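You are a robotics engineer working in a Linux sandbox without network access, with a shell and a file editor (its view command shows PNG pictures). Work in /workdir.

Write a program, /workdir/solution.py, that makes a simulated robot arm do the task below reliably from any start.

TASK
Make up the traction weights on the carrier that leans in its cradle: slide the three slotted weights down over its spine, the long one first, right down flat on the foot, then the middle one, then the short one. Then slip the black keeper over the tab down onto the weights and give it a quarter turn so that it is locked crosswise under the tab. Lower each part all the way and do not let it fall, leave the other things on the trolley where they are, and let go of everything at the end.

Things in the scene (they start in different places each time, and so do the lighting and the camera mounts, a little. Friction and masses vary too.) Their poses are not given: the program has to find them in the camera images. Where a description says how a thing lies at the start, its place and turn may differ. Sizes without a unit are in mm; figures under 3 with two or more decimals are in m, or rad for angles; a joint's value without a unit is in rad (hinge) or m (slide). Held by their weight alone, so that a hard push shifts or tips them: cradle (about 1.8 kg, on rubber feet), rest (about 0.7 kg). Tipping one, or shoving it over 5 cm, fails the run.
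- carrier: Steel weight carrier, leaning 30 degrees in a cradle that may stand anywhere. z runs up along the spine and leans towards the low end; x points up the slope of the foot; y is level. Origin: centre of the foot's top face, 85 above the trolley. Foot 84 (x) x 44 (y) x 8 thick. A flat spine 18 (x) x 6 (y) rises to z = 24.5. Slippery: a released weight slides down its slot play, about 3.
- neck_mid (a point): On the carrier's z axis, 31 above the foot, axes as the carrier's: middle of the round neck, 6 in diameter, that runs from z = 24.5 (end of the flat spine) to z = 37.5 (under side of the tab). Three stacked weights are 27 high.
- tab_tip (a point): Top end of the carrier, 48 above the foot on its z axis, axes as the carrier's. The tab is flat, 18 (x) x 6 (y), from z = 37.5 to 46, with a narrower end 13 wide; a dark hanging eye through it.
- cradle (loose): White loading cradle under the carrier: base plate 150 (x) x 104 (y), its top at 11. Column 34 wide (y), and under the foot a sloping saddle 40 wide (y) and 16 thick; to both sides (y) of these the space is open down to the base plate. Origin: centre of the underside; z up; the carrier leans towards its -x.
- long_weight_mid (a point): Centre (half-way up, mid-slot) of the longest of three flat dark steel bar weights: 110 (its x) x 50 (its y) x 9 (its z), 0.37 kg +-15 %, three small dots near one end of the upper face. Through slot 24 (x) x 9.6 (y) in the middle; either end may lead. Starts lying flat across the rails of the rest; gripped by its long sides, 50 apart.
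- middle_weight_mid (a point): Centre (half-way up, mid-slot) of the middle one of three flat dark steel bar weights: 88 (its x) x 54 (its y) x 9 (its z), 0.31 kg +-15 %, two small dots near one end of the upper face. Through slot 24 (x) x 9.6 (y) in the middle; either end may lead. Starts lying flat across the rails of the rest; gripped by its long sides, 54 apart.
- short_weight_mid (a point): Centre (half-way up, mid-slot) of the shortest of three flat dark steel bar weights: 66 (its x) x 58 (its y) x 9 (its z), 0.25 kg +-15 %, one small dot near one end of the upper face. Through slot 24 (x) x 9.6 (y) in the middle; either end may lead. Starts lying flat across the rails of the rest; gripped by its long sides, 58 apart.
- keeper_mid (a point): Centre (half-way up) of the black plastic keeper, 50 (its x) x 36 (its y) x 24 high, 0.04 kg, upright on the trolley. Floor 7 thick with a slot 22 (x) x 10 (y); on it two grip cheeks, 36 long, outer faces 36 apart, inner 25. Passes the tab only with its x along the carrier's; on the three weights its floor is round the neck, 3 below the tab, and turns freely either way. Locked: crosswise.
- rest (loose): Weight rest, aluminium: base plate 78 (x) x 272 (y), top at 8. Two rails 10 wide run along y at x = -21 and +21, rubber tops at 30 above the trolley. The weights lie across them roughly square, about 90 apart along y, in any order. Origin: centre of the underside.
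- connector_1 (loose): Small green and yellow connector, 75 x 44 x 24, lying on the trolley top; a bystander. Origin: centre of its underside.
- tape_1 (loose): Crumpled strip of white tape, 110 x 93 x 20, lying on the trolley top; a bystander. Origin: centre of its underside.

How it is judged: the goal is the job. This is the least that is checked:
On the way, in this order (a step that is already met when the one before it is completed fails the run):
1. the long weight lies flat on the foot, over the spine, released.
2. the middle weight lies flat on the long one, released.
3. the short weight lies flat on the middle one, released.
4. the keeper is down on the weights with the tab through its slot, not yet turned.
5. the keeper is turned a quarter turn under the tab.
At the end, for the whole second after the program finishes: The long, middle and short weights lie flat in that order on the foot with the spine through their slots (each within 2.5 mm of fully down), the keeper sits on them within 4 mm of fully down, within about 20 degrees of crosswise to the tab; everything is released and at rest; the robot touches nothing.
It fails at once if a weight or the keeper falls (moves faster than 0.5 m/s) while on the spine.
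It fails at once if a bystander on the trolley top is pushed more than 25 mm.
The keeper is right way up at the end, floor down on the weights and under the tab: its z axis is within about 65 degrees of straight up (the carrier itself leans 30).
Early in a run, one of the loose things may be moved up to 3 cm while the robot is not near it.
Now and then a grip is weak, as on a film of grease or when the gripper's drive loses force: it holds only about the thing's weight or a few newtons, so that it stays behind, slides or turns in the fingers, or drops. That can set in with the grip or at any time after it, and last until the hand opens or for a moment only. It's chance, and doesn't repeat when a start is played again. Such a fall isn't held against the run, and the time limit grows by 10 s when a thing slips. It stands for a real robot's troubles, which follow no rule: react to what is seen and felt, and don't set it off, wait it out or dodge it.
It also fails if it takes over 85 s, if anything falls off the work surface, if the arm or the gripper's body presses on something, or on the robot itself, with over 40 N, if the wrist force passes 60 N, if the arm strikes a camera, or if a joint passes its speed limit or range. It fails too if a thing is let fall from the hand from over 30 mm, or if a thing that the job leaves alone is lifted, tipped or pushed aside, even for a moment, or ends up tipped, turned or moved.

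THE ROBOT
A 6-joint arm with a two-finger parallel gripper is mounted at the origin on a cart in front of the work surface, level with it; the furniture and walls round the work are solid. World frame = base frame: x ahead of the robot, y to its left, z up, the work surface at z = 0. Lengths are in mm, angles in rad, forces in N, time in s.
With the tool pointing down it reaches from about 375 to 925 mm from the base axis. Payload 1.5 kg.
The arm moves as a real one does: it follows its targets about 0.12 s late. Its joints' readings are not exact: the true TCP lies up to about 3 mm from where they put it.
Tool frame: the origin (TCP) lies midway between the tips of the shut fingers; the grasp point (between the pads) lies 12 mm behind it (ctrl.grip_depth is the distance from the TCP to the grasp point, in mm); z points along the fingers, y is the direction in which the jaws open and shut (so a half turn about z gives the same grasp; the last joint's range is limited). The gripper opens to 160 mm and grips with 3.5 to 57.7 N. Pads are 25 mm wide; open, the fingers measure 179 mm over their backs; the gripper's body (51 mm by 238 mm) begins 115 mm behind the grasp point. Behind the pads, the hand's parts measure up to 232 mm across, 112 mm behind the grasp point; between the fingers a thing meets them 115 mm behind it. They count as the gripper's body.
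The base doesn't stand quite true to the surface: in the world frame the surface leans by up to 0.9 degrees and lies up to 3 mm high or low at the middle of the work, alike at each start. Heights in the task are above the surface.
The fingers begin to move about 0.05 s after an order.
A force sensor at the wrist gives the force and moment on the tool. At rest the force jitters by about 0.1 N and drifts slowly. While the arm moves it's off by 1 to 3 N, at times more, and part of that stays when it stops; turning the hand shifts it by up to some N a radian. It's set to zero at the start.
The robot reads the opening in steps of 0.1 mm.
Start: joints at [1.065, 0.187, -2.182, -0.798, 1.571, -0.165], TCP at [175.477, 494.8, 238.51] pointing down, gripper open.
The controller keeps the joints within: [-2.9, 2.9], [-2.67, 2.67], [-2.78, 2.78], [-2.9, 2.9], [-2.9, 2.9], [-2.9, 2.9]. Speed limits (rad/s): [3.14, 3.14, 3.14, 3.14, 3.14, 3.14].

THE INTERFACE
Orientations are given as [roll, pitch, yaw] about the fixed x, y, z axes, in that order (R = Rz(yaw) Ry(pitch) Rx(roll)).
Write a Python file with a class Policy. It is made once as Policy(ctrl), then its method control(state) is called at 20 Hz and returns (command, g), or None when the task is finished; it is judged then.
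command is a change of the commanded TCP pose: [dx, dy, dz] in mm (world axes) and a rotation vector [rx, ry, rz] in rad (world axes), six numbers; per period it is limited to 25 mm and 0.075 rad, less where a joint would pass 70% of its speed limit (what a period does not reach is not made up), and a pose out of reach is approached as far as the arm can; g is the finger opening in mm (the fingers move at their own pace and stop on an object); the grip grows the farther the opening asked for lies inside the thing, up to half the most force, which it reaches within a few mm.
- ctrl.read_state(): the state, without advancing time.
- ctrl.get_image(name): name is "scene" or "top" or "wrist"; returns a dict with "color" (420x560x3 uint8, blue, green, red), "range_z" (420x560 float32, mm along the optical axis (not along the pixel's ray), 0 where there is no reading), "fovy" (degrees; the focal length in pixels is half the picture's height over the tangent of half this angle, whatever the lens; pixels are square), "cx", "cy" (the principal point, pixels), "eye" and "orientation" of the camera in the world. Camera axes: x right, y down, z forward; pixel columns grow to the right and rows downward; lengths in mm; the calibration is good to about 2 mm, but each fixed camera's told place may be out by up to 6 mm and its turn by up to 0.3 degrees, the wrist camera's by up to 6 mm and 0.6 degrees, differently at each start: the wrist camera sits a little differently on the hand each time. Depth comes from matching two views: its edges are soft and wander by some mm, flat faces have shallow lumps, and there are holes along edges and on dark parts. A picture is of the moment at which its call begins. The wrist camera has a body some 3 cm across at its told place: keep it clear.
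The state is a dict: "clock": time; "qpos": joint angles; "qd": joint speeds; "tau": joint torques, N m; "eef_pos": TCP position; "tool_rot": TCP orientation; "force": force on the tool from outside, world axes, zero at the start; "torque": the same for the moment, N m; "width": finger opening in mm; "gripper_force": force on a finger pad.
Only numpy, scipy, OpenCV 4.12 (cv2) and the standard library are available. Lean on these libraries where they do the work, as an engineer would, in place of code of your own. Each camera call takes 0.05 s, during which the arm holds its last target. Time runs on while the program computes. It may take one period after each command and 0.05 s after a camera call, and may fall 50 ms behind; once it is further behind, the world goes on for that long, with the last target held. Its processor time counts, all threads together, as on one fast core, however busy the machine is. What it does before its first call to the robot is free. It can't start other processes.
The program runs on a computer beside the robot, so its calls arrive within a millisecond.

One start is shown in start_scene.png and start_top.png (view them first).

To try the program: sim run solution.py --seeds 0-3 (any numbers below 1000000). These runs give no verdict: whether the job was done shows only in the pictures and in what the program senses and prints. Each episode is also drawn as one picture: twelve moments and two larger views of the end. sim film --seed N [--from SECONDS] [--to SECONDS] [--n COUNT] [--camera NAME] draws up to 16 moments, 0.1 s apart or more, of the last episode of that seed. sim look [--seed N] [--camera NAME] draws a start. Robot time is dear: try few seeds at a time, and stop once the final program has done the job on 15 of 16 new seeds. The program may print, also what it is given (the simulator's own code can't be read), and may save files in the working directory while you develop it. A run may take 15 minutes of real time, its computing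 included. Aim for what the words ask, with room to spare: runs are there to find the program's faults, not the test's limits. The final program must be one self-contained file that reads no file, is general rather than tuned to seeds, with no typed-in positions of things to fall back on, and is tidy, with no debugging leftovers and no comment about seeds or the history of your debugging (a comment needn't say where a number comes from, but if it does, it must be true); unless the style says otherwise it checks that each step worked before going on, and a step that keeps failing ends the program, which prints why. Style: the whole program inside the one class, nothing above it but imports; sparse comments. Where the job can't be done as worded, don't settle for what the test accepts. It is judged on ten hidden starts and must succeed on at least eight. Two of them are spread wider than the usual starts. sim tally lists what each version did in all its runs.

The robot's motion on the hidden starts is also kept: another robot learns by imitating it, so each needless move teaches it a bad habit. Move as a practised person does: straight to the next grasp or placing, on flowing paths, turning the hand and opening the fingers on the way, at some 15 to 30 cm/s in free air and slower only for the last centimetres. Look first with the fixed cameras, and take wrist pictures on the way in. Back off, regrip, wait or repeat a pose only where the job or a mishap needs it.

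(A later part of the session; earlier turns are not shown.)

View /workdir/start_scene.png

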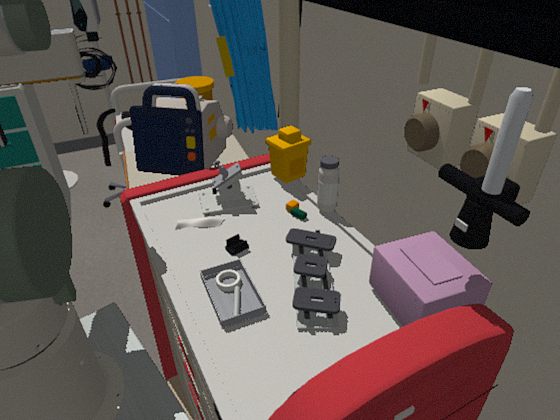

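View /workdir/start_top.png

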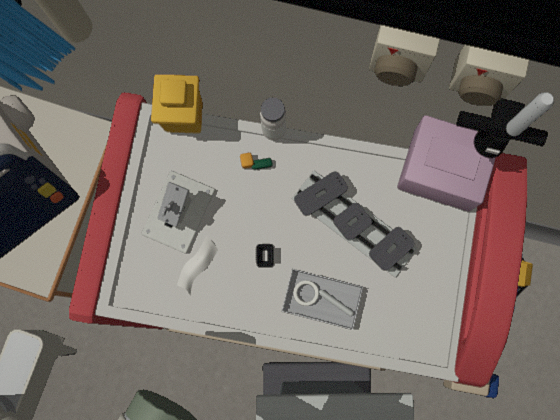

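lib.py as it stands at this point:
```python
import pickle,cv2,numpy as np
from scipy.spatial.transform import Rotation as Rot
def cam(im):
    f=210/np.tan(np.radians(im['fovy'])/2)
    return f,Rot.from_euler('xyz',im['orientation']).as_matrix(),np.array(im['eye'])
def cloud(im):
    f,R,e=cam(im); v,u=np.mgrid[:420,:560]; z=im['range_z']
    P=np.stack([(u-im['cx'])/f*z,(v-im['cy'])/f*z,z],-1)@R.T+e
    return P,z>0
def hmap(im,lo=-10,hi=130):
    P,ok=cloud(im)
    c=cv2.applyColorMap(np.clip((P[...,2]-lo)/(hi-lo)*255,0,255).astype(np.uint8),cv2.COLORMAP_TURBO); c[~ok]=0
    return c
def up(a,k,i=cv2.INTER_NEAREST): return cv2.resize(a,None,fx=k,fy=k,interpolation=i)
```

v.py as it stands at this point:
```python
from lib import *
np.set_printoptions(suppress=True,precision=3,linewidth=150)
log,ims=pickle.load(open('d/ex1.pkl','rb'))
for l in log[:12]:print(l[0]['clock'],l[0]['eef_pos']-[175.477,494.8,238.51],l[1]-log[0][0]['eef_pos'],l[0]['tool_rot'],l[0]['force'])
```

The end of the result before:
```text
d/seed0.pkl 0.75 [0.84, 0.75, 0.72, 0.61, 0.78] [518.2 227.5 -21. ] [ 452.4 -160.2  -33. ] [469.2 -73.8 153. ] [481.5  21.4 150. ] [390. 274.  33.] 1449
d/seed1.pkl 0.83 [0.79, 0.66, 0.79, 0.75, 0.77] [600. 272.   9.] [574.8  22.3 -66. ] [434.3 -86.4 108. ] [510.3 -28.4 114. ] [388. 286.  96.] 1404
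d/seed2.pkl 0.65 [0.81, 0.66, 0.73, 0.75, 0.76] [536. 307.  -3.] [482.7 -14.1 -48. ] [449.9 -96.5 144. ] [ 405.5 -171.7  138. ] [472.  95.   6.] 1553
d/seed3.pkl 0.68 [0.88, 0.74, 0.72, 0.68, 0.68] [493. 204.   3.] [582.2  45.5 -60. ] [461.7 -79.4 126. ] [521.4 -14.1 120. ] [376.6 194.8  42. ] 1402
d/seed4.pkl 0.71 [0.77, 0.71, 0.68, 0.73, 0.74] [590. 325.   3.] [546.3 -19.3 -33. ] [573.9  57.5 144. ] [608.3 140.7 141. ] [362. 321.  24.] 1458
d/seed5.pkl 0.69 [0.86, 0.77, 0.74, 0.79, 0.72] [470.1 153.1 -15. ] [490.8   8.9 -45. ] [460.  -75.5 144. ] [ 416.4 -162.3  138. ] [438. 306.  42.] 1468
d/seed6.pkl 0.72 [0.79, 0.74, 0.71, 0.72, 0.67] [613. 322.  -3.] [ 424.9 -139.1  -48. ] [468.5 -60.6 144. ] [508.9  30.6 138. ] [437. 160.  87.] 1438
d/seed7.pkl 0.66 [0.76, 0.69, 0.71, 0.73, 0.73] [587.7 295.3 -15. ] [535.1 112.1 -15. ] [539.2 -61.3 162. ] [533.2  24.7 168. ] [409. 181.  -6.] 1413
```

```bash
cd /workdir; python3 mkdev.py; sim run dev.py --seeds 0; cat $(ls -t d/r_*.txt|head -1)
```

```text
seed 0: ran (30.8 s, 0.25 s of it while the program computed)
  peaks (forces smoothed over 0.04 s; joint_speed as a share of its limit): {'wrist_N': 11.13, 'joint_speed': 0.41}
  printed:
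    True
    log 316427 qmin [-2.69 -2.08] q6 -0.72 0.88 cradle [515.31 239.35 -25.1 ] | p0 h-1.0/F1 p0 h-0.8/F1 p0 h-0.8/F1 p0 h-0.0/F2
seed 0 drawn, picture: /workdir/pics/film_10_0.png
1 run
  0.00 grip long weight [ 452.73 -158.09   30.19    0.07    0.95  -33.  ] pitch 0.0
  0.00 follow T 3.46 L 770.98 w 160.01 gf 0.0
  0.00 cpu 0.22
  1.86 cradle True ['0.99/177', '0.63/90', '0.96/157'] im 2 meas [-8.78 -4.09  0.91 -1.69  0.31 -3.26] est [486.52 234.9  126.68   0.42 -28.7  -24.85] doubt 0.57 hand [ -79. -102.  147.]
  2.76 part True ['0.99/155'] im 3 [ 450.95 -156.56   26.11    0.79    1.04  -30.05] hand [-93.  93.  91.]
  3.06 part True ['0.99/150'] im 4 [ 451.27 -156.98   26.6     0.47    0.74  -30.06] hand [-38.  39.  66.]
  3.26 part True ['1.00/166'] im 5 [ 451.33 -157.25   26.84    0.42    0.74  -30.22] hand [-8.  9. 45.]
  3.76   -> done
  3.96 follow T 2.31 L 464.35 w 49.72 gf 28.84
  5.21 held True ['0.98/118'] im 6 [-1.13  0.02 -1.11  0.06  0.1   0.03] on carrier [  55.97 -198.93   30.67   -0.94   14.6    -2.91]
  5.21 cradle True ['0.43/43', '0.97/76'] im 6 meas [ 3.15 17.86  0.25 -0.05 -0.25 -0.37] est [496.25 249.84 128.51   0.57 -28.95 -25.27] doubt 1.2 hand [  56. -216.   31.]
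  5.41 held True ['0.99/119'] im 7 [-1.1   0.04 -1.08 -0.08  0.21 -0.01] on carrier [  40.68 -167.77   46.34   -1.27   11.06   -1.99]
  5.41 cradle True ['0.84/134'] im 7 meas [-0.44 -0.56 -0.44  0.25 -0.13  0.27] est [495.96 249.52 128.07   0.65 -29.04 -25.05] doubt 0.32 hand [  42. -168.   48.]
  5.56 held True ['1.00/120'] im 8 [-1.12 -0.   -1.09 -0.05  0.2  -0.03] on carrier [  32.9  -119.59   60.23   -0.59    7.85   -1.61]
  5.56 cradle True ['0.85/140'] im 8 meas [-0.81 -1.7  -0.42 -0.37 -0.17 -0.41] est [495.27 248.73 127.61   0.56 -29.14 -25.33] doubt 0.13 hand [  35. -119.   61.]
  6.01 held True ['1.00/121'] im 9 [-1.15  0.02 -1.14 -0.35  0.17  0.13] on carrier [  2.9  -13.02  74.31   0.07   0.91   0.24]
  6.31   -> done
  8.21 lower -1.01 F [1.01 1.3  9.  ]
  8.26 held True ['0.93/103'] im 10 [-1.23 -0.13 -1.13 -0.55  0.41  0.1 ] on carrier [ 0.54  0.42 -1.06 -0.07  0.08 -0.06]
  8.46 grip middle weight [469.15 -74.82  30.81   0.02   0.95 -36.  ] pitch 0.0
  8.46 follow T 2.36 L 447.1 w 61.92 gf 0.0
  8.96 cradle True ['0.96/100'] im 11 meas [ 0.14 -1.01 -1.14  0.16  0.19  0.5 ] est [495.37 248.08 127.1    0.5  -29.04 -25.02] doubt 0.06 hand [ 2.  1. 52.]
  8.96 seated True ['0.97/144'] im 11 [-2.85  0.91 -0.58 -0.34 -0.22 -0.07]
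  9.86 part True ['0.99/126'] im 12 [464.94 -72.85  26.79   0.91   1.14 -28.27] hand [-58. 116. 103.]
 10.16 part True ['0.98/126'] im 13 [465.2  -73.3   27.25   0.65   0.88 -28.26] hand [-24.  48.  78.]
 10.36 part True ['0.98/127'] im 14 [464.87 -73.38  27.45   0.5    0.64 -28.31] hand [-3. 11. 52.]
 10.86   -> done
 11.11 follow T 2.05 L 398.01 w 53.68 gf 28.84
 12.11 held True ['0.98/112'] im 15 [-0.59  0.08 -1.44  0.09  0.13  0.11] on carrier [  51.45 -194.45   22.25   -0.73   18.02   -2.17]
 12.11 cradle True ['0.94/67'] im 15 meas [ 1.24  1.34  0.97  0.3   0.19 -0.08] est [495.51 248.2  127.28   0.54 -29.02 -25.03] doubt 0.14 hand [  52. -195.   23.]
 12.31 held True ['0.98/112'] im 16 [-0.64  0.07 -1.43 -0.17  0.19 -0.18] on carrier [  40.42 -149.36   42.71   -1.16   13.12   -1.95]
 12.31 cradle True ['0.83/75'] im 16 meas [0.32 0.52 0.67 0.39 0.05 0.31] est [495.55 248.32 127.46   0.59 -29.01 -24.94] doubt 0.1 hand [  41. -150.   44.]
 12.46 held True ['1.00/113'] im 17 [-0.61  0.01 -1.42 -0.24  0.17 -0.09] on carrier [  29.2  -111.68   56.73   -0.84    9.65   -1.34]
 12.46 cradle True ['0.87/62'] im 17 meas [ 0.11 -0.65  0.12 -0.46  0.1  -0.56] est [495.48 248.15 127.51   0.55 -28.98 -25.13] doubt 0.07 hand [  30. -111.   58.]
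 12.91 held True ['1.00/114'] im 18 [-0.43 -0.02 -1.45 -0.17  0.25  0.15] on carrier [  1.87 -11.66  74.74   0.4    1.13   0.4 ]
 13.21   -> done
 14.91 lower 8.25 F [0.97 1.28 6.8 ]
 14.96 held True ['0.86/89'] im 19 [-0.44 -0.21 -1.42 -0.33  0.21  0.14] on carrier [ 0.77  0.47  8.24 -0.02 -0.2  -0.06]
 15.16 grip short weight [483.53  22.35  31.59   0.12   0.95 -30.  ] pitch 0.0
 15.16 follow T 1.97 L 347.44 w 65.88 gf 0.0
 15.61 cradle True ['0.86/85'] im 20 meas [-0.27 -0.42 -0.72  0.04  0.09  0.46] est [495.46 247.99 127.23   0.47 -28.94 -24.93] doubt 0.05 hand [ 1. -0. 51.]
 15.61 seated True ['0.93/127'] im 20 [-2.82  0.96  8.47 -0.11 -0.09 -0.11]
 16.21 part True ['0.99/110'] im 21 [478.14  25.01  27.45   0.59   1.08 -25.28] hand [-50. 103. 112.]
 16.51 part True ['0.99/111'] im 22 [478.21  24.67  27.99   0.36   0.61 -25.55] hand [-18.  37.  80.]
 16.71 part True ['0.98/128'] im 23 [477.91  24.63  28.13   0.52   0.56 -25.4 ] hand [ 0.  6. 49.]
 17.16   -> done
 17.41 follow T 1.71 L 308.15 w 57.74 gf 28.85
 18.06 held True ['0.99/121'] im 24 [-0.26  0.14 -1.46  0.02 -0.5  -0.  ] on carrier [  44.16 -182.19   -4.87   -0.3    24.25   -0.95]
 18.06 cradle True ['1.00/70'] im 24 meas [ 0.93  1.6   0.79 -0.04  0.05 -0.56] est [495.58 248.14 127.37   0.5  -28.94 -25.01] doubt 0.13 hand [  45. -182.   -4.]
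 18.26 held True ['1.00/122'] im 25 [-0.28  0.11 -1.6   0.05 -1.55  0.03] on carrier [  37.06 -142.84   26.04   -0.51   17.16   -0.63]
 18.26 cradle True ['0.80/69'] im 25 meas [-0.45  1.22  0.54  0.01 -0.21 -0.14] est [495.56 248.48 127.43   0.53 -28.99 -25.05] doubt 0.1 hand [  38. -143.   27.]
 18.41 held True ['1.00/122'] im 26 [-0.2   0.08 -1.53  0.12 -1.27  0.06] on carrier [  29.22 -107.65   46.96   -0.08   12.88   -0.32]
 18.41 cradle True ['0.88/76'] im 26 meas [ 0.21 -0.64  0.15  0.17  0.09 -0.11] est [495.51 248.3  127.5    0.59 -28.97 -25.08] doubt 0.07 hand [  30. -108.   48.]
 18.86 held True ['1.00/122'] im 27 [-0.18  0.09 -1.57 -0.08 -0.77  0.15] on carrier [  1.6  -11.02  75.87   0.09   1.87   0.31]
 19.16   -> done
 20.71 lower 17.19 F [0.88 0.61 6.44]
 20.76 held True ['0.92/101'] im 28 [-0.29 -0.04 -1.34 -0.31 -0.87  0.  ] on carrier [ 0.78  0.59 17.27 -0.09 -0.28 -0.21]
 20.96 grip keeper [391.16 273.39   5.33   0.9    0.32  33.  ] pitch 0.0
 20.96 follow T 2.12 L 241.8 w 69.83 gf 0.0
 21.36 cradle True ['0.82/74'] im 29 meas [-0.16 -0.33 -0.71 -0.1   0.12  0.32] est [495.53 248.17 127.25   0.5  -28.93 -24.95] doubt 0.05 hand [-1. -1. 50.]
 21.36 seated True ['0.91/103'] im 29 [-2.94  0.91 17.38 -0.26 -0.24  0.2 ]
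 21.56 part False ['0.00/0', '0.00/0'] im 30 [391.16 273.39   5.33   0.9    0.32  33.  ] hand [ 58. -55. 150.]
 22.36 part True ['0.99/77'] im 31 [383.4  275.37   1.81   2.32   0.28  32.54] hand [ 20. -16. 112.]
 22.66 part True ['1.00/114'] im 32 [383.43 274.74   1.65   1.73   0.4   32.83] hand [ 5. -3. 61.]
 23.11   -> done
 23.36 follow T 1.85 L 204.84 w 35.82 gf 28.83
 23.76 held True ['0.99/80'] im 33 [ -0.53   0.03 -12.66   0.14  -0.36  -0.35] on carrier [-146.51  -24.12   16.61   26.46   15.73   60.38]
 23.76 cradle True ['0.81/155'] im 33 meas [-0.02 -0.64 -0.84 -0.52  0.12 -0.56] est [495.58 247.8  126.87   0.39 -28.86 -25.28] doubt 0.07 hand [-140.  -24.   28.]
 23.91 held True ['0.99/80'] im 34 [ -0.54   0.03 -12.72  -0.27   0.06  -0.51] on carrier [-124.96  -19.76   39.19   23.47   15.28   55.4 ]
 23.91 cradle True ['0.89/159'] im 34 meas [-0.05 -0.34 -0.31 -0.05  0.06 -0.19] est [495.56 247.67 126.75   0.41 -28.84 -25.36] doubt 0.04 hand [-119.  -20.   50.]
 24.11 held True ['0.99/80'] im 35 [ -0.47   0.01 -12.68  -0.51  -0.41  -0.42] on carrier [-102.59  -18.13   54.13   17.96   14.26   45.04]
 24.11 cradle True ['0.93/185'] im 35 meas [-0.28  0.   -0.08  0.17 -0.06  0.13] est [495.5  247.69 126.7    0.44 -28.86 -25.32] doubt 0.03 hand [-97. -18.  66.]
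 24.96 held True ['0.98/79'] im 36 [ -0.55   0.04 -12.68  -1.2   -0.14  -0.35] on carrier [-10.87  -1.18  76.21   0.41   1.83   3.24]
 25.26   -> done
 26.56 lower 26.99 F [1.32 1.52 7.74]
 26.61 held True ['0.90/53'] im 37 [ -0.68  -0.11 -12.6   -1.02  -0.71  -1.39] on carrier [ 0.83  0.66 27.03  0.34 -0.72 -1.11]
 28.76 follow T 0.55 L 35.0 w 47.91 gf 0.0
 29.36   -> done
 29.36 seated True ['1.00/106'] im 38 [-1.82 -0.15 26.78 -0.17  0.   91.44]
```

View /workdir/pics/film_10_0.png

```bash
cd /workdir; cat > v.py <<'E'
from lib import *
import sys,glob,os
np.set_printoptions(suppress=True,precision=2,linewidth=190)
f=sys.argv[1];a,b=map(float,sys.argv[2:4])
d=pickle.load(open(f'd/r_{f}.pkl','rb'));pp=None
for st,T,g,c in d['log']:
    if a<=st['clock']<=b:
        print('%.2f'%st['clock'],st['eef_pos'],T[:3,3]-st['eef_pos'],'v',0 if pp is None else round(np.linalg.norm(st['eef_pos']-pp[1])/(st['clock']-pp[0])),'F',st['force'],'%.1f %.1f %.0f'%(st['width'],st['gripper_force'],g))
    pp=st['clock'],st['eef_pos']
E
python3 v.py 316427 2.7 9.2
```

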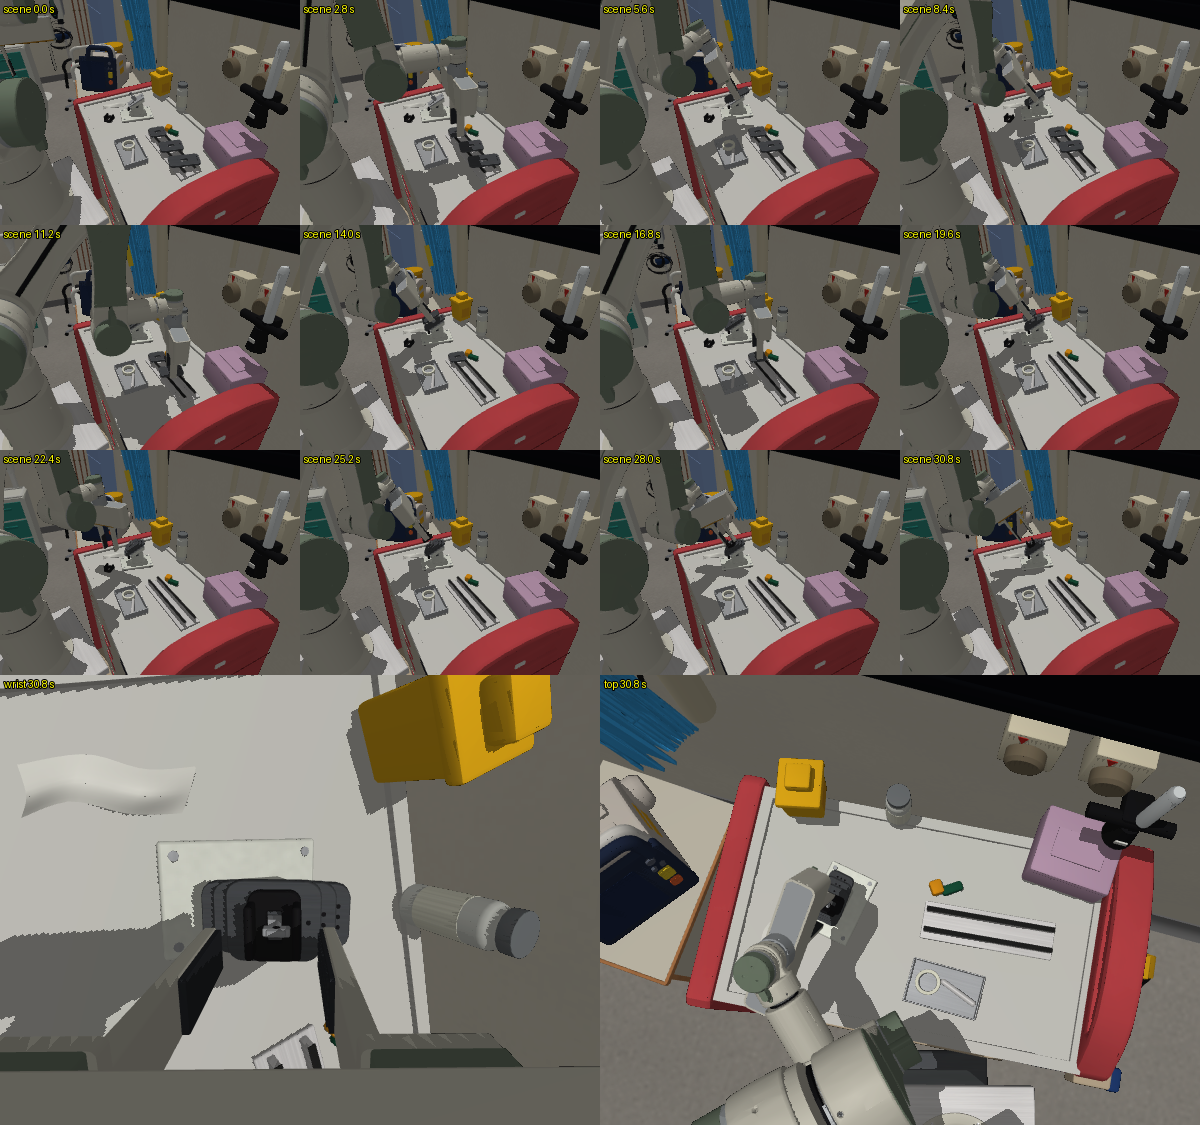

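```text
2.71 [413.81 -19.05 123.4 ] [ 13.99 -45.96 -14.15] v 270 F [ 0.83 -0.72 -0.75] 67.0 0.0 67
2.76 [417.62 -31.5  119.84] [ 15.09 -51.76 -17.44] v 270 F [ 1.61 -0.09 -0.96] 67.0 0.0 67
2.86 [425.44 -59.12 111.77] [ 10.3  -36.11 -14.57] v 298 F [ 2.23 -6.93 -1.38] 67.0 0.0 67
2.91 [428.37 -67.07 108.86] [ 10.39 -40.11 -16.96] v 179 F [0.21 2.04 0.94] 67.0 0.0 67
2.96 [432.06 -79.72 104.58] [  9.71 -39.3  -18.12] v 277 F [ 1.22 -0.94  0.9 ] 67.0 0.0 67
3.01 [434.96 -93.37  99.2 ] [ 11.11 -42.24 -21.02] v 299 F [-0.45 -3.88  0.09] 67.0 0.0 67
3.06 [ 438.19 -104.7    93.68] [ 11.15 -43.54 -23.65] v 260 F [ 1.43 -0.35  0.73] 67.0 0.0 67
3.16 [ 443.82 -130.73   81.37] [  6.98 -23.16 -16.8 ] v 293 F [ 1.85 -6.3  -2.67] 67.0 0.0 67
3.21 [ 445.85 -137.84   77.19] [  5.75 -19.34 -21.34] v 170 F [-0.71 -0.83  0.53] 67.0 0.0 67
3.26 [ 449.08 -146.04   72.31] [  2.43 -11.14 -25.24] v 201 F [ 2.71 -1.29  0.47] 67.0 0.0 67
3.36 [ 451.39 -157.08   59.45] [  0.08  -0.13 -17.09] v 171 F [ 2.41 -3.25 -2.28] 67.0 0.0 67
3.41 [ 450.85 -158.4    54.57] [  0.59   1.16 -16.13] v 102 F [-1.37 -2.42  0.25] 67.0 0.0 67
3.46 [ 452.28 -158.65   49.59] [ -0.88   1.4  -14.5 ] v 104 F [ 2.62 -1.24  1.16] 67.0 0.0 67
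3.51 [ 450.86 -158.49   43.52] [  0.52   1.24 -11.2 ] v 125 F [ 0.43 -1.43 -1.53] 67.0 0.0 67
3.56 [ 450.43 -158.22   38.69] [ 0.93  0.97 -8.66] v 97 F [ 1.11 -2.22 -1.09] 67.0 0.0 67
3.61 [ 450.42 -158.14   35.12] [ 0.93  0.89 -6.17] v 71 F [ 0.61 -1.29 -1.43] 67.0 0.0 67
3.66 [ 450.54 -158.52   32.38] [ 0.79  1.26 -4.53] v 55 F [ 0.67 -2.16 -0.76] 67.0 0.0 67
3.71 [ 450.72 -158.38   30.31] [ 0.61  1.13 -2.68] v 42 F [ 0.88 -1.91 -0.72] 67.0 0.0 67
3.76 [ 450.87 -158.14   28.97] [ 0.46  0.89 -1.34] v 27 F [ 0.78 -1.54 -0.47] 67.0 0.0 38
3.81 [ 451.08 -158.04   28.2 ] [ 0.25  0.78 -0.57] v 16 F [ 0.85 -1.89 -0.68] 67.0 0.0 38
3.86 [ 451.21 -157.87   27.91] [ 0.12  0.62 -0.28] v 7 F [ 0.69 -1.82 -0.25] 62.6 0.0 38
3.91 [ 451.49 -157.79   28.03] [-0.16  0.54 -0.4 ] v 6 F [ 0.99 -1.54 -0.36] 54.5 0.0 38
3.96 [ 451.62 -157.83   28.15] [-0.29  0.58  1.01] v 4 F [ 0.86 -2.06 -0.87] 49.7 28.8 38
4.01 [ 451.62 -157.83   28.15] [-0.29  0.58  3.33] v 0 F [ 0.74 -1.98 -0.83] 49.7 28.8 38
4.06 [ 451.59 -157.77   28.18] [-0.25  0.51  7.77] v 1 F [ 1.29 -2.39 -2.46] 49.7 28.8 38
4.11 [ 450.89 -157.18   28.43] [ 0.44 -0.08 13.22] v 19 F [ 0.86 -1.46 -4.52] 49.7 28.8 38
4.16 [ 450.21 -156.73   30.06] [ 1.12 -0.53 18.57] v 36 F [ 0.78 -1.98 -5.53] 49.7 28.8 38
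4.21 [ 449.96 -156.69   33.87] [ 1.37 -0.57 22.94] v 76 F [ 0.97 -1.79 -5.12] 49.7 28.8 38
4.26 [ 450.19 -156.68   39.51] [ 1.16  1.07 24.51] v 113 F [ 1.23 -2.05 -4.45] 49.7 28.8 38
4.31 [ 450.32 -156.78   46.39] [ 1.07  5.71 24.5 ] v 138 F [ 0.84 -1.64 -5.32] 49.7 28.8 38
4.36 [ 450.78 -156.91   54.51] [ 0.7  13.43 23.23] v 163 F [ 0.35 -2.46 -4.74] 49.7 28.8 38
4.41 [ 452.06 -156.16   63.19] [-0.45 22.56 21.27] v 176 F [ 0.75 -2.81 -3.26] 49.7 28.8 38
4.46 [ 453.12 -153.02   71.41] [-1.34 31.06 19.4 ] v 177 F [ 1.96 -3.97 -3.26] 49.7 28.8 38
4.51 [ 453.36 -146.38   78.56] [-1.38 36.65 17.96] v 195 F [ 1.71 -4.05 -3.56] 49.7 28.8 38
4.56 [ 452.95 -136.76   84.91] [-0.76 39.49 16.79] v 231 F [ 1.32 -2.3  -4.25] 49.7 28.8 38
4.61 [ 452.79 -125.37   91.02] [-0.35 40.73 15.42] v 259 F [ 0.9  -2.1  -3.23] 49.7 28.8 38
4.66 [ 452.76 -113.09   96.69] [-0.05 41.21 14.16] v 270 F [ 1.22 -2.43 -3.27] 49.7 28.8 38
4.71 [ 452.7  -100.48  101.77] [ 0.3  41.45 13.19] v 272 F [ 0.53 -2.49 -2.89] 49.7 28.8 38
4.76 [452.8  -87.71 106.46] [ 0.52 41.61 12.37] v 272 F [ 0.59 -2.25 -3.22] 49.7 28.8 38
4.81 [453.03 -74.88 110.85] [ 0.63 41.77 11.63] v 271 F [ 0.64 -2.45 -3.44] 49.7 28.8 38
4.86 [453.3  -62.   114.98] [ 0.73 41.94 10.96] v 271 F [ 1.16 -2.29 -3.96] 49.7 28.8 38
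4.91 [453.76 -49.12 119.2 ] [ 0.67 42.15 10.  ] v 271 F [ 1.38 -2.06 -3.06] 49.7 28.8 38
4.96 [454.36 -36.1  123.12] [ 0.49 42.26  9.18] v 272 F [ 1.   -1.67 -2.75] 49.7 28.8 38
5.01 [454.71 -23.09 126.57] [ 0.6  42.42  8.66] v 269 F [ 1.44 -2.2  -3.26] 49.7 28.8 38
5.06 [455.09  -9.93 129.78] [ 0.71 42.46  8.23] v 271 F [ 0.84 -2.31 -3.83] 49.7 28.8 38
5.11 [455.51   3.23 132.83] [ 0.83 42.53  7.81] v 270 F [-0.06 -1.85 -3.96] 49.7 28.8 38
5.16 [455.96  16.44 135.71] [ 1.25 49.23  8.55] v 270 F [-0.31 -2.34 -4.52] 49.7 28.8 38
5.21 [456.44  29.68 138.44] [ 3.83 58.94  9.49] v 271 F [ 0.95 -2.63 -3.85] 49.7 28.8 38
5.31 [457.57  60.43 143.5 ] [ 5.71 44.82  6.82] v 312 F [ 1.33  5.51 -3.31] 49.7 28.8 38
5.36 [457.26  68.05 144.73] [ 9.12 59.97  8.55] v 155 F [-0.42 -7.34 -3.49] 49.7 28.8 38
5.41 [458.91  81.89 146.65] [10.2  68.16  8.9 ] v 281 F [-0.09 -5.   -4.8 ] 49.7 28.8 38
5.51 [465.17 121.43 152.81] [ 6.46 50.05  4.37] v 405 F [ 1.    5.37 -1.68] 49.7 28.8 38
5.56 [467.13 130.81 154.98] [ 6.93 61.52  2.93] v 196 F [ 0.73 -5.87 -1.89] 49.7 28.8 38
5.66 [469.83 167.18 156.96] [ 5.96 38.29  0.8 ] v 365 F [ 0.09 10.62 -2.81] 49.7 28.8 38
5.71 [471.67 174.52 158.27] [ 5.8  42.23 -1.17] v 154 F [ 0.83 -7.07 -2.08] 49.7 28.8 38
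5.76 [473.86 186.6  158.81] [ 5.24 39.57 -2.78] v 246 F [ 2.54 -5.76 -2.31] 49.7 28.8 38
5.81 [474.17 204.71 157.94] [ 6.56 29.21 -3.39] v 363 F [-0.53  3.71 -2.87] 49.7 28.8 38
5.86 [476.23 215.47 157.67] [ 6.15 24.74 -4.99] v 219 F [ 1.01 -1.37 -2.78] 49.7 28.8 38
5.91 [478.   225.41 156.88] [ 6.11 19.69 -6.49] v 203 F [ 1.33 -1.12 -2.24] 49.7 28.8 38
5.96 [479.09 234.63 155.21] [ 7.7  15.14 -8.99] v 189 F [ 0.41  0.74 -2.6 ] 49.7 28.8 38
6.01 [480.76 240.86 153.44] [  8.42  10.09 -11.55] v 134 F [ 0.41  0.01 -2.78] 49.7 28.8 38
6.11 [484.98 249.72 148.17] [ 5.55  1.09 -8.86] v 111 F [ 1.67  1.3  -3.61] 49.7 28.8 38
6.16 [486.19 250.52 145.49] [ 5.36 -0.17 -8.23] v 61 F [-0.43 -1.19 -2.79] 49.7 28.8 38
6.21 [488.22 250.81 142.78] [ 4.19 -0.84 -7.24] v 68 F [ 1.23 -1.28 -2.37] 49.7 28.8 38
6.26 [489.32 250.69 139.41] [ 3.23 -0.79 -4.14] v 71 F [ 0.35 -1.54 -3.43] 49.7 28.8 38
6.31 [490.27 250.22 136.65] [ 2.94 -0.55 -2.37] v 59 F [ 0.24 -1.08 -3.54] 49.7 28.8 38
6.36 [491.18 249.22 134.72] [ 2.56  0.22 -1.48] v 47 F [ 1.22 -1.99 -3.85] 49.7 28.8 38
6.41 [491.76 248.97 133.89] [ 2.52  0.22 -1.7 ] v 21 F [ 0.61 -1.79 -3.43] 49.7 28.8 38
6.46 [492.63 249.17 133.74] [ 2.24 -0.18 -2.58] v 18 F [ 0.51 -1.21 -2.82] 49.7 28.8 38
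6.51 [493.55 248.96 133.38] [ 1.85 -0.15 -3.28] v 20 F [ 0.26 -1.79 -2.63] 49.7 28.8 38
6.56 [494.23 248.9  132.58] [ 1.69 -0.3  -3.54] v 21 F [ 0.32 -1.86 -2.98] 49.7 28.8 38
6.61 [494.78 248.86 131.56] [ 1.64 -0.49 -3.59] v 23 F [ 0.58 -1.26 -3.07] 49.7 28.8 38
6.66 [495.36 248.69 130.51] [ 1.57 -0.55 -3.61] v 24 F [ 1.01 -1.2  -2.81] 49.7 28.8 38
6.71 [495.89 248.53 129.42] [ 1.54 -0.63 -3.58] v 24 F [ 0.91 -1.2  -2.87] 49.7 28.8 38
6.76 [496.37 248.38 128.29] [ 1.57 -0.72 -3.5 ] v 25 F [ 0.45 -1.35 -2.81] 49.7 28.8 38
6.81 [496.86 248.16 127.17] [ 1.59 -0.75 -3.44] v 25 F [ 0.61 -1.65 -3.08] 49.7 28.8 38
6.86 [497.36 247.93 126.07] [ 1.84 -0.88 -3.82] v 25 F [ 0.57 -1.36 -2.87] 49.7 28.8 38
6.91 [497.86 247.7  124.98] [ 2.31 -1.1  -4.65] v 24 F [ 0.37 -1.14 -2.66] 49.7 28.8 38
6.96 [498.45 247.48 123.91] [ 2.91 -1.44 -5.94] v 25 F [ 0.26 -1.51 -2.69] 49.7 28.8 38
7.01 [499.26 247.25 122.66] [ 3.3  -1.78 -7.1 ] v 30 F [ 0.42 -1.54 -2.53] 49.7 28.8 38
7.06 [500.27 246.87 120.95] [ 3.47 -1.98 -7.81] v 40 F [ 0.38 -1.31 -2.31] 49.7 28.8 38
7.11 [501.38 246.32 118.68] [ 3.55 -2.01 -7.95] v 52 F [ 0.41 -0.98 -2.44] 49.7 28.8 38
7.16 [502.49 245.65 116.05] [ 3.64 -1.9  -7.73] v 59 F [ 0.94 -1.01 -2.19] 49.7 28.8 38
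7.21 [503.6  244.98 113.37] [ 3.77 -1.78 -7.45] v 60 F [ 0.59 -1.27 -3.03] 49.7 28.8 38
7.26 [504.75 244.34 110.8 ] [ 3.86 -1.69 -7.27] v 58 F [ 0.62 -1.25 -3.24] 49.7 28.8 38
7.31 [505.94 243.74 108.34] [ 3.92 -1.64 -7.19] v 56 F [ 0.88 -1.55 -3.07] 49.7 28.8 38
7.36 [507.17 243.19 105.96] [ 3.93 -1.63 -7.2 ] v 55 F [ 0.79 -1.49 -2.83] 49.7 28.8 38
7.41 [508.42 242.66 103.62] [ 3.92 -1.64 -7.25] v 54 F [ 0.49 -1.29 -2.82] 49.7 28.8 38
7.46 [509.69 242.13 101.3 ] [ 3.67 -1.57 -6.92] v 54 F [ 0.64 -1.16 -2.89] 49.7 28.8 38
7.51 [510.95 241.61  98.97] [ 3.25 -1.42 -6.23] v 54 F [ 0.65 -0.99 -2.98] 49.7 28.8 38
7.56 [512.14 241.06  96.63] [ 2.76 -1.18 -5.24] v 54 F [ 1.05 -1.19 -3.07] 49.7 28.8 38
7.61 [513.12 240.52  94.45] [ 2.36 -0.88 -4.17] v 49 F [ 0.88 -1.42 -3.45] 49.7 28.8 38
7.66 [513.96 240.1   92.68] [ 2.01 -0.67 -3.31] v 40 F [ 0.82 -1.44 -3.3 ] 49.7 28.8 38
7.71 [514.68 239.8   91.32] [ 1.7  -0.54 -2.7 ] v 31 F [ 0.71 -1.21 -3.28] 49.7 28.8 38
7.76 [515.31 239.58  90.28] [ 1.4  -0.46 -2.29] v 25 F [ 0.86 -1.2  -3.07] 49.7 28.8 38
7.81 [515.85 239.43  89.46] [ 1.13 -0.42 -1.99] v 20 F [ 1.01 -1.35 -3.24] 49.7 28.8 38
7.86 [516.3  239.31  88.8 ] [ 0.89 -0.4  -1.76] v 16 F [ 1.   -1.5  -2.73] 49.7 28.8 38
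7.91 [516.66 239.2   88.24] [ 0.71 -0.39 -1.6 ] v 13 F [ 0.85 -1.25 -2.83] 49.7 28.8 38
7.96 [516.95 239.11  87.76] [ 0.6  -0.39 -1.52] v 11 F [ 0.66 -1.48 -2.97] 49.7 28.8 38
8.01 [517.18 239.02  87.34] [ 0.55 -0.41 -1.5 ] v 10 F [ 0.66 -1.53 -2.83] 49.7 28.8 38
8.06 [517.38 238.94  86.94] [ 0.53 -0.42 -1.5 ] v 9 F [ 0.93 -1.31 -3.02] 49.7 28.8 38
8.11 [517.56 238.84  86.55] [ 0.53 -0.43 -1.51] v 9 F [ 0.93 -1.34 -2.86] 49.7 28.8 38
8.16 [517.79 238.86  86.55] [ 0.46 -0.55 -1.91] v 5 F [-2.34 -0.95  0.86] 49.7 28.8 38
8.21 [518.1  238.99  86.64] [-0.76 -0.27 -0.22] v 7 F [-4.84 -0.22  4.54] 49.7 28.9 38
8.26 [518.18 238.99  86.63] [-0.84 -0.27 -0.2 ] v 2 F [-8.16 -0.24  7.99] 49.7 28.9 68
8.36 [518.17 239.01  86.7 ] [-0.83 -0.28 -0.28] v 1 F [-4.8  -0.97  2.83] 49.7 28.9 68
8.41 [519.03 238.55  87.53] [-1.69  0.17 -1.1 ] v 25 F [ 1.08 -1.58  1.36] 54.1 0.0 68
8.46 [519.08 238.43  87.86] [-2.66  0.7   0.38] v 7 F [ 0.83 -2.1   1.53] 61.9 0.0 68
8.51 [518.65 238.75  87.34] [-3.14  0.8   2.7 ] v 15 F [ 0.78 -0.73  0.29] 65.9 0.0 68
8.56 [518.28 238.29  87.17] [-4.73  2.14  6.71] v 12 F [ 1.13 -1.49  0.07] 67.2 0.0 68
8.61 [517.47 238.05  87.88] [-6.83  3.68 11.7 ] v 22 F [ 1.13 -2.33 -0.44] 67.7 0.0 68
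8.66 [516.02 238.64  89.59] [-9.1   4.76 17.33] v 46 F [ 1.11 -2.11 -0.74] 67.9 0.0 68
8.71 [513.82 239.23  92.69] [-11.46   6.22  23.19] v 77 F [ 1.42 -2.34 -0.4 ] 67.9 0.0 68
8.76 [510.93 240.42  97.86] [-13.2    7.11  27.1 ] v 121 F [ 2.21 -1.58 -0.67] 68.0 0.0 68
8.81 [507.33 242.13 104.83] [-13.41   7.1   27.63] v 161 F [ 1.42 -1.53 -0.97] 68.0 0.0 68
8.86 [503.19 244.15 113.41] [-12.4    5.61  25.05] v 195 F [ 0.61 -1.82 -0.99] 68.0 0.0 68
8.91 [499.1  246.6  122.94] [-12.41  -1.52  22.42] v 213 F [ 0.53 -1.94  1.13] 68.0 0.0 71
8.96 [495.4  248.86 131.74] [-12.38 -14.87  18.52] v 196 F [ 0.28 -1.51  1.56] 68.0 0.0 71
9.06 [489.07 247.23 145.63] [ -8.14 -23.75   6.55] v 153 F [-0.58 -3.46  3.44] 70.6 0.0 71
9.11 [486.25 246.31 148.34] [ -7.16 -35.2    4.89] v 80 F [0.37 3.5  0.39] 70.9 0.0 71
9.16 [482.84 238.16 150.25] [ -5.28 -40.43   3.16] v 181 F [-0.28 -0.23 -0.27] 71.0 0.0 71
```

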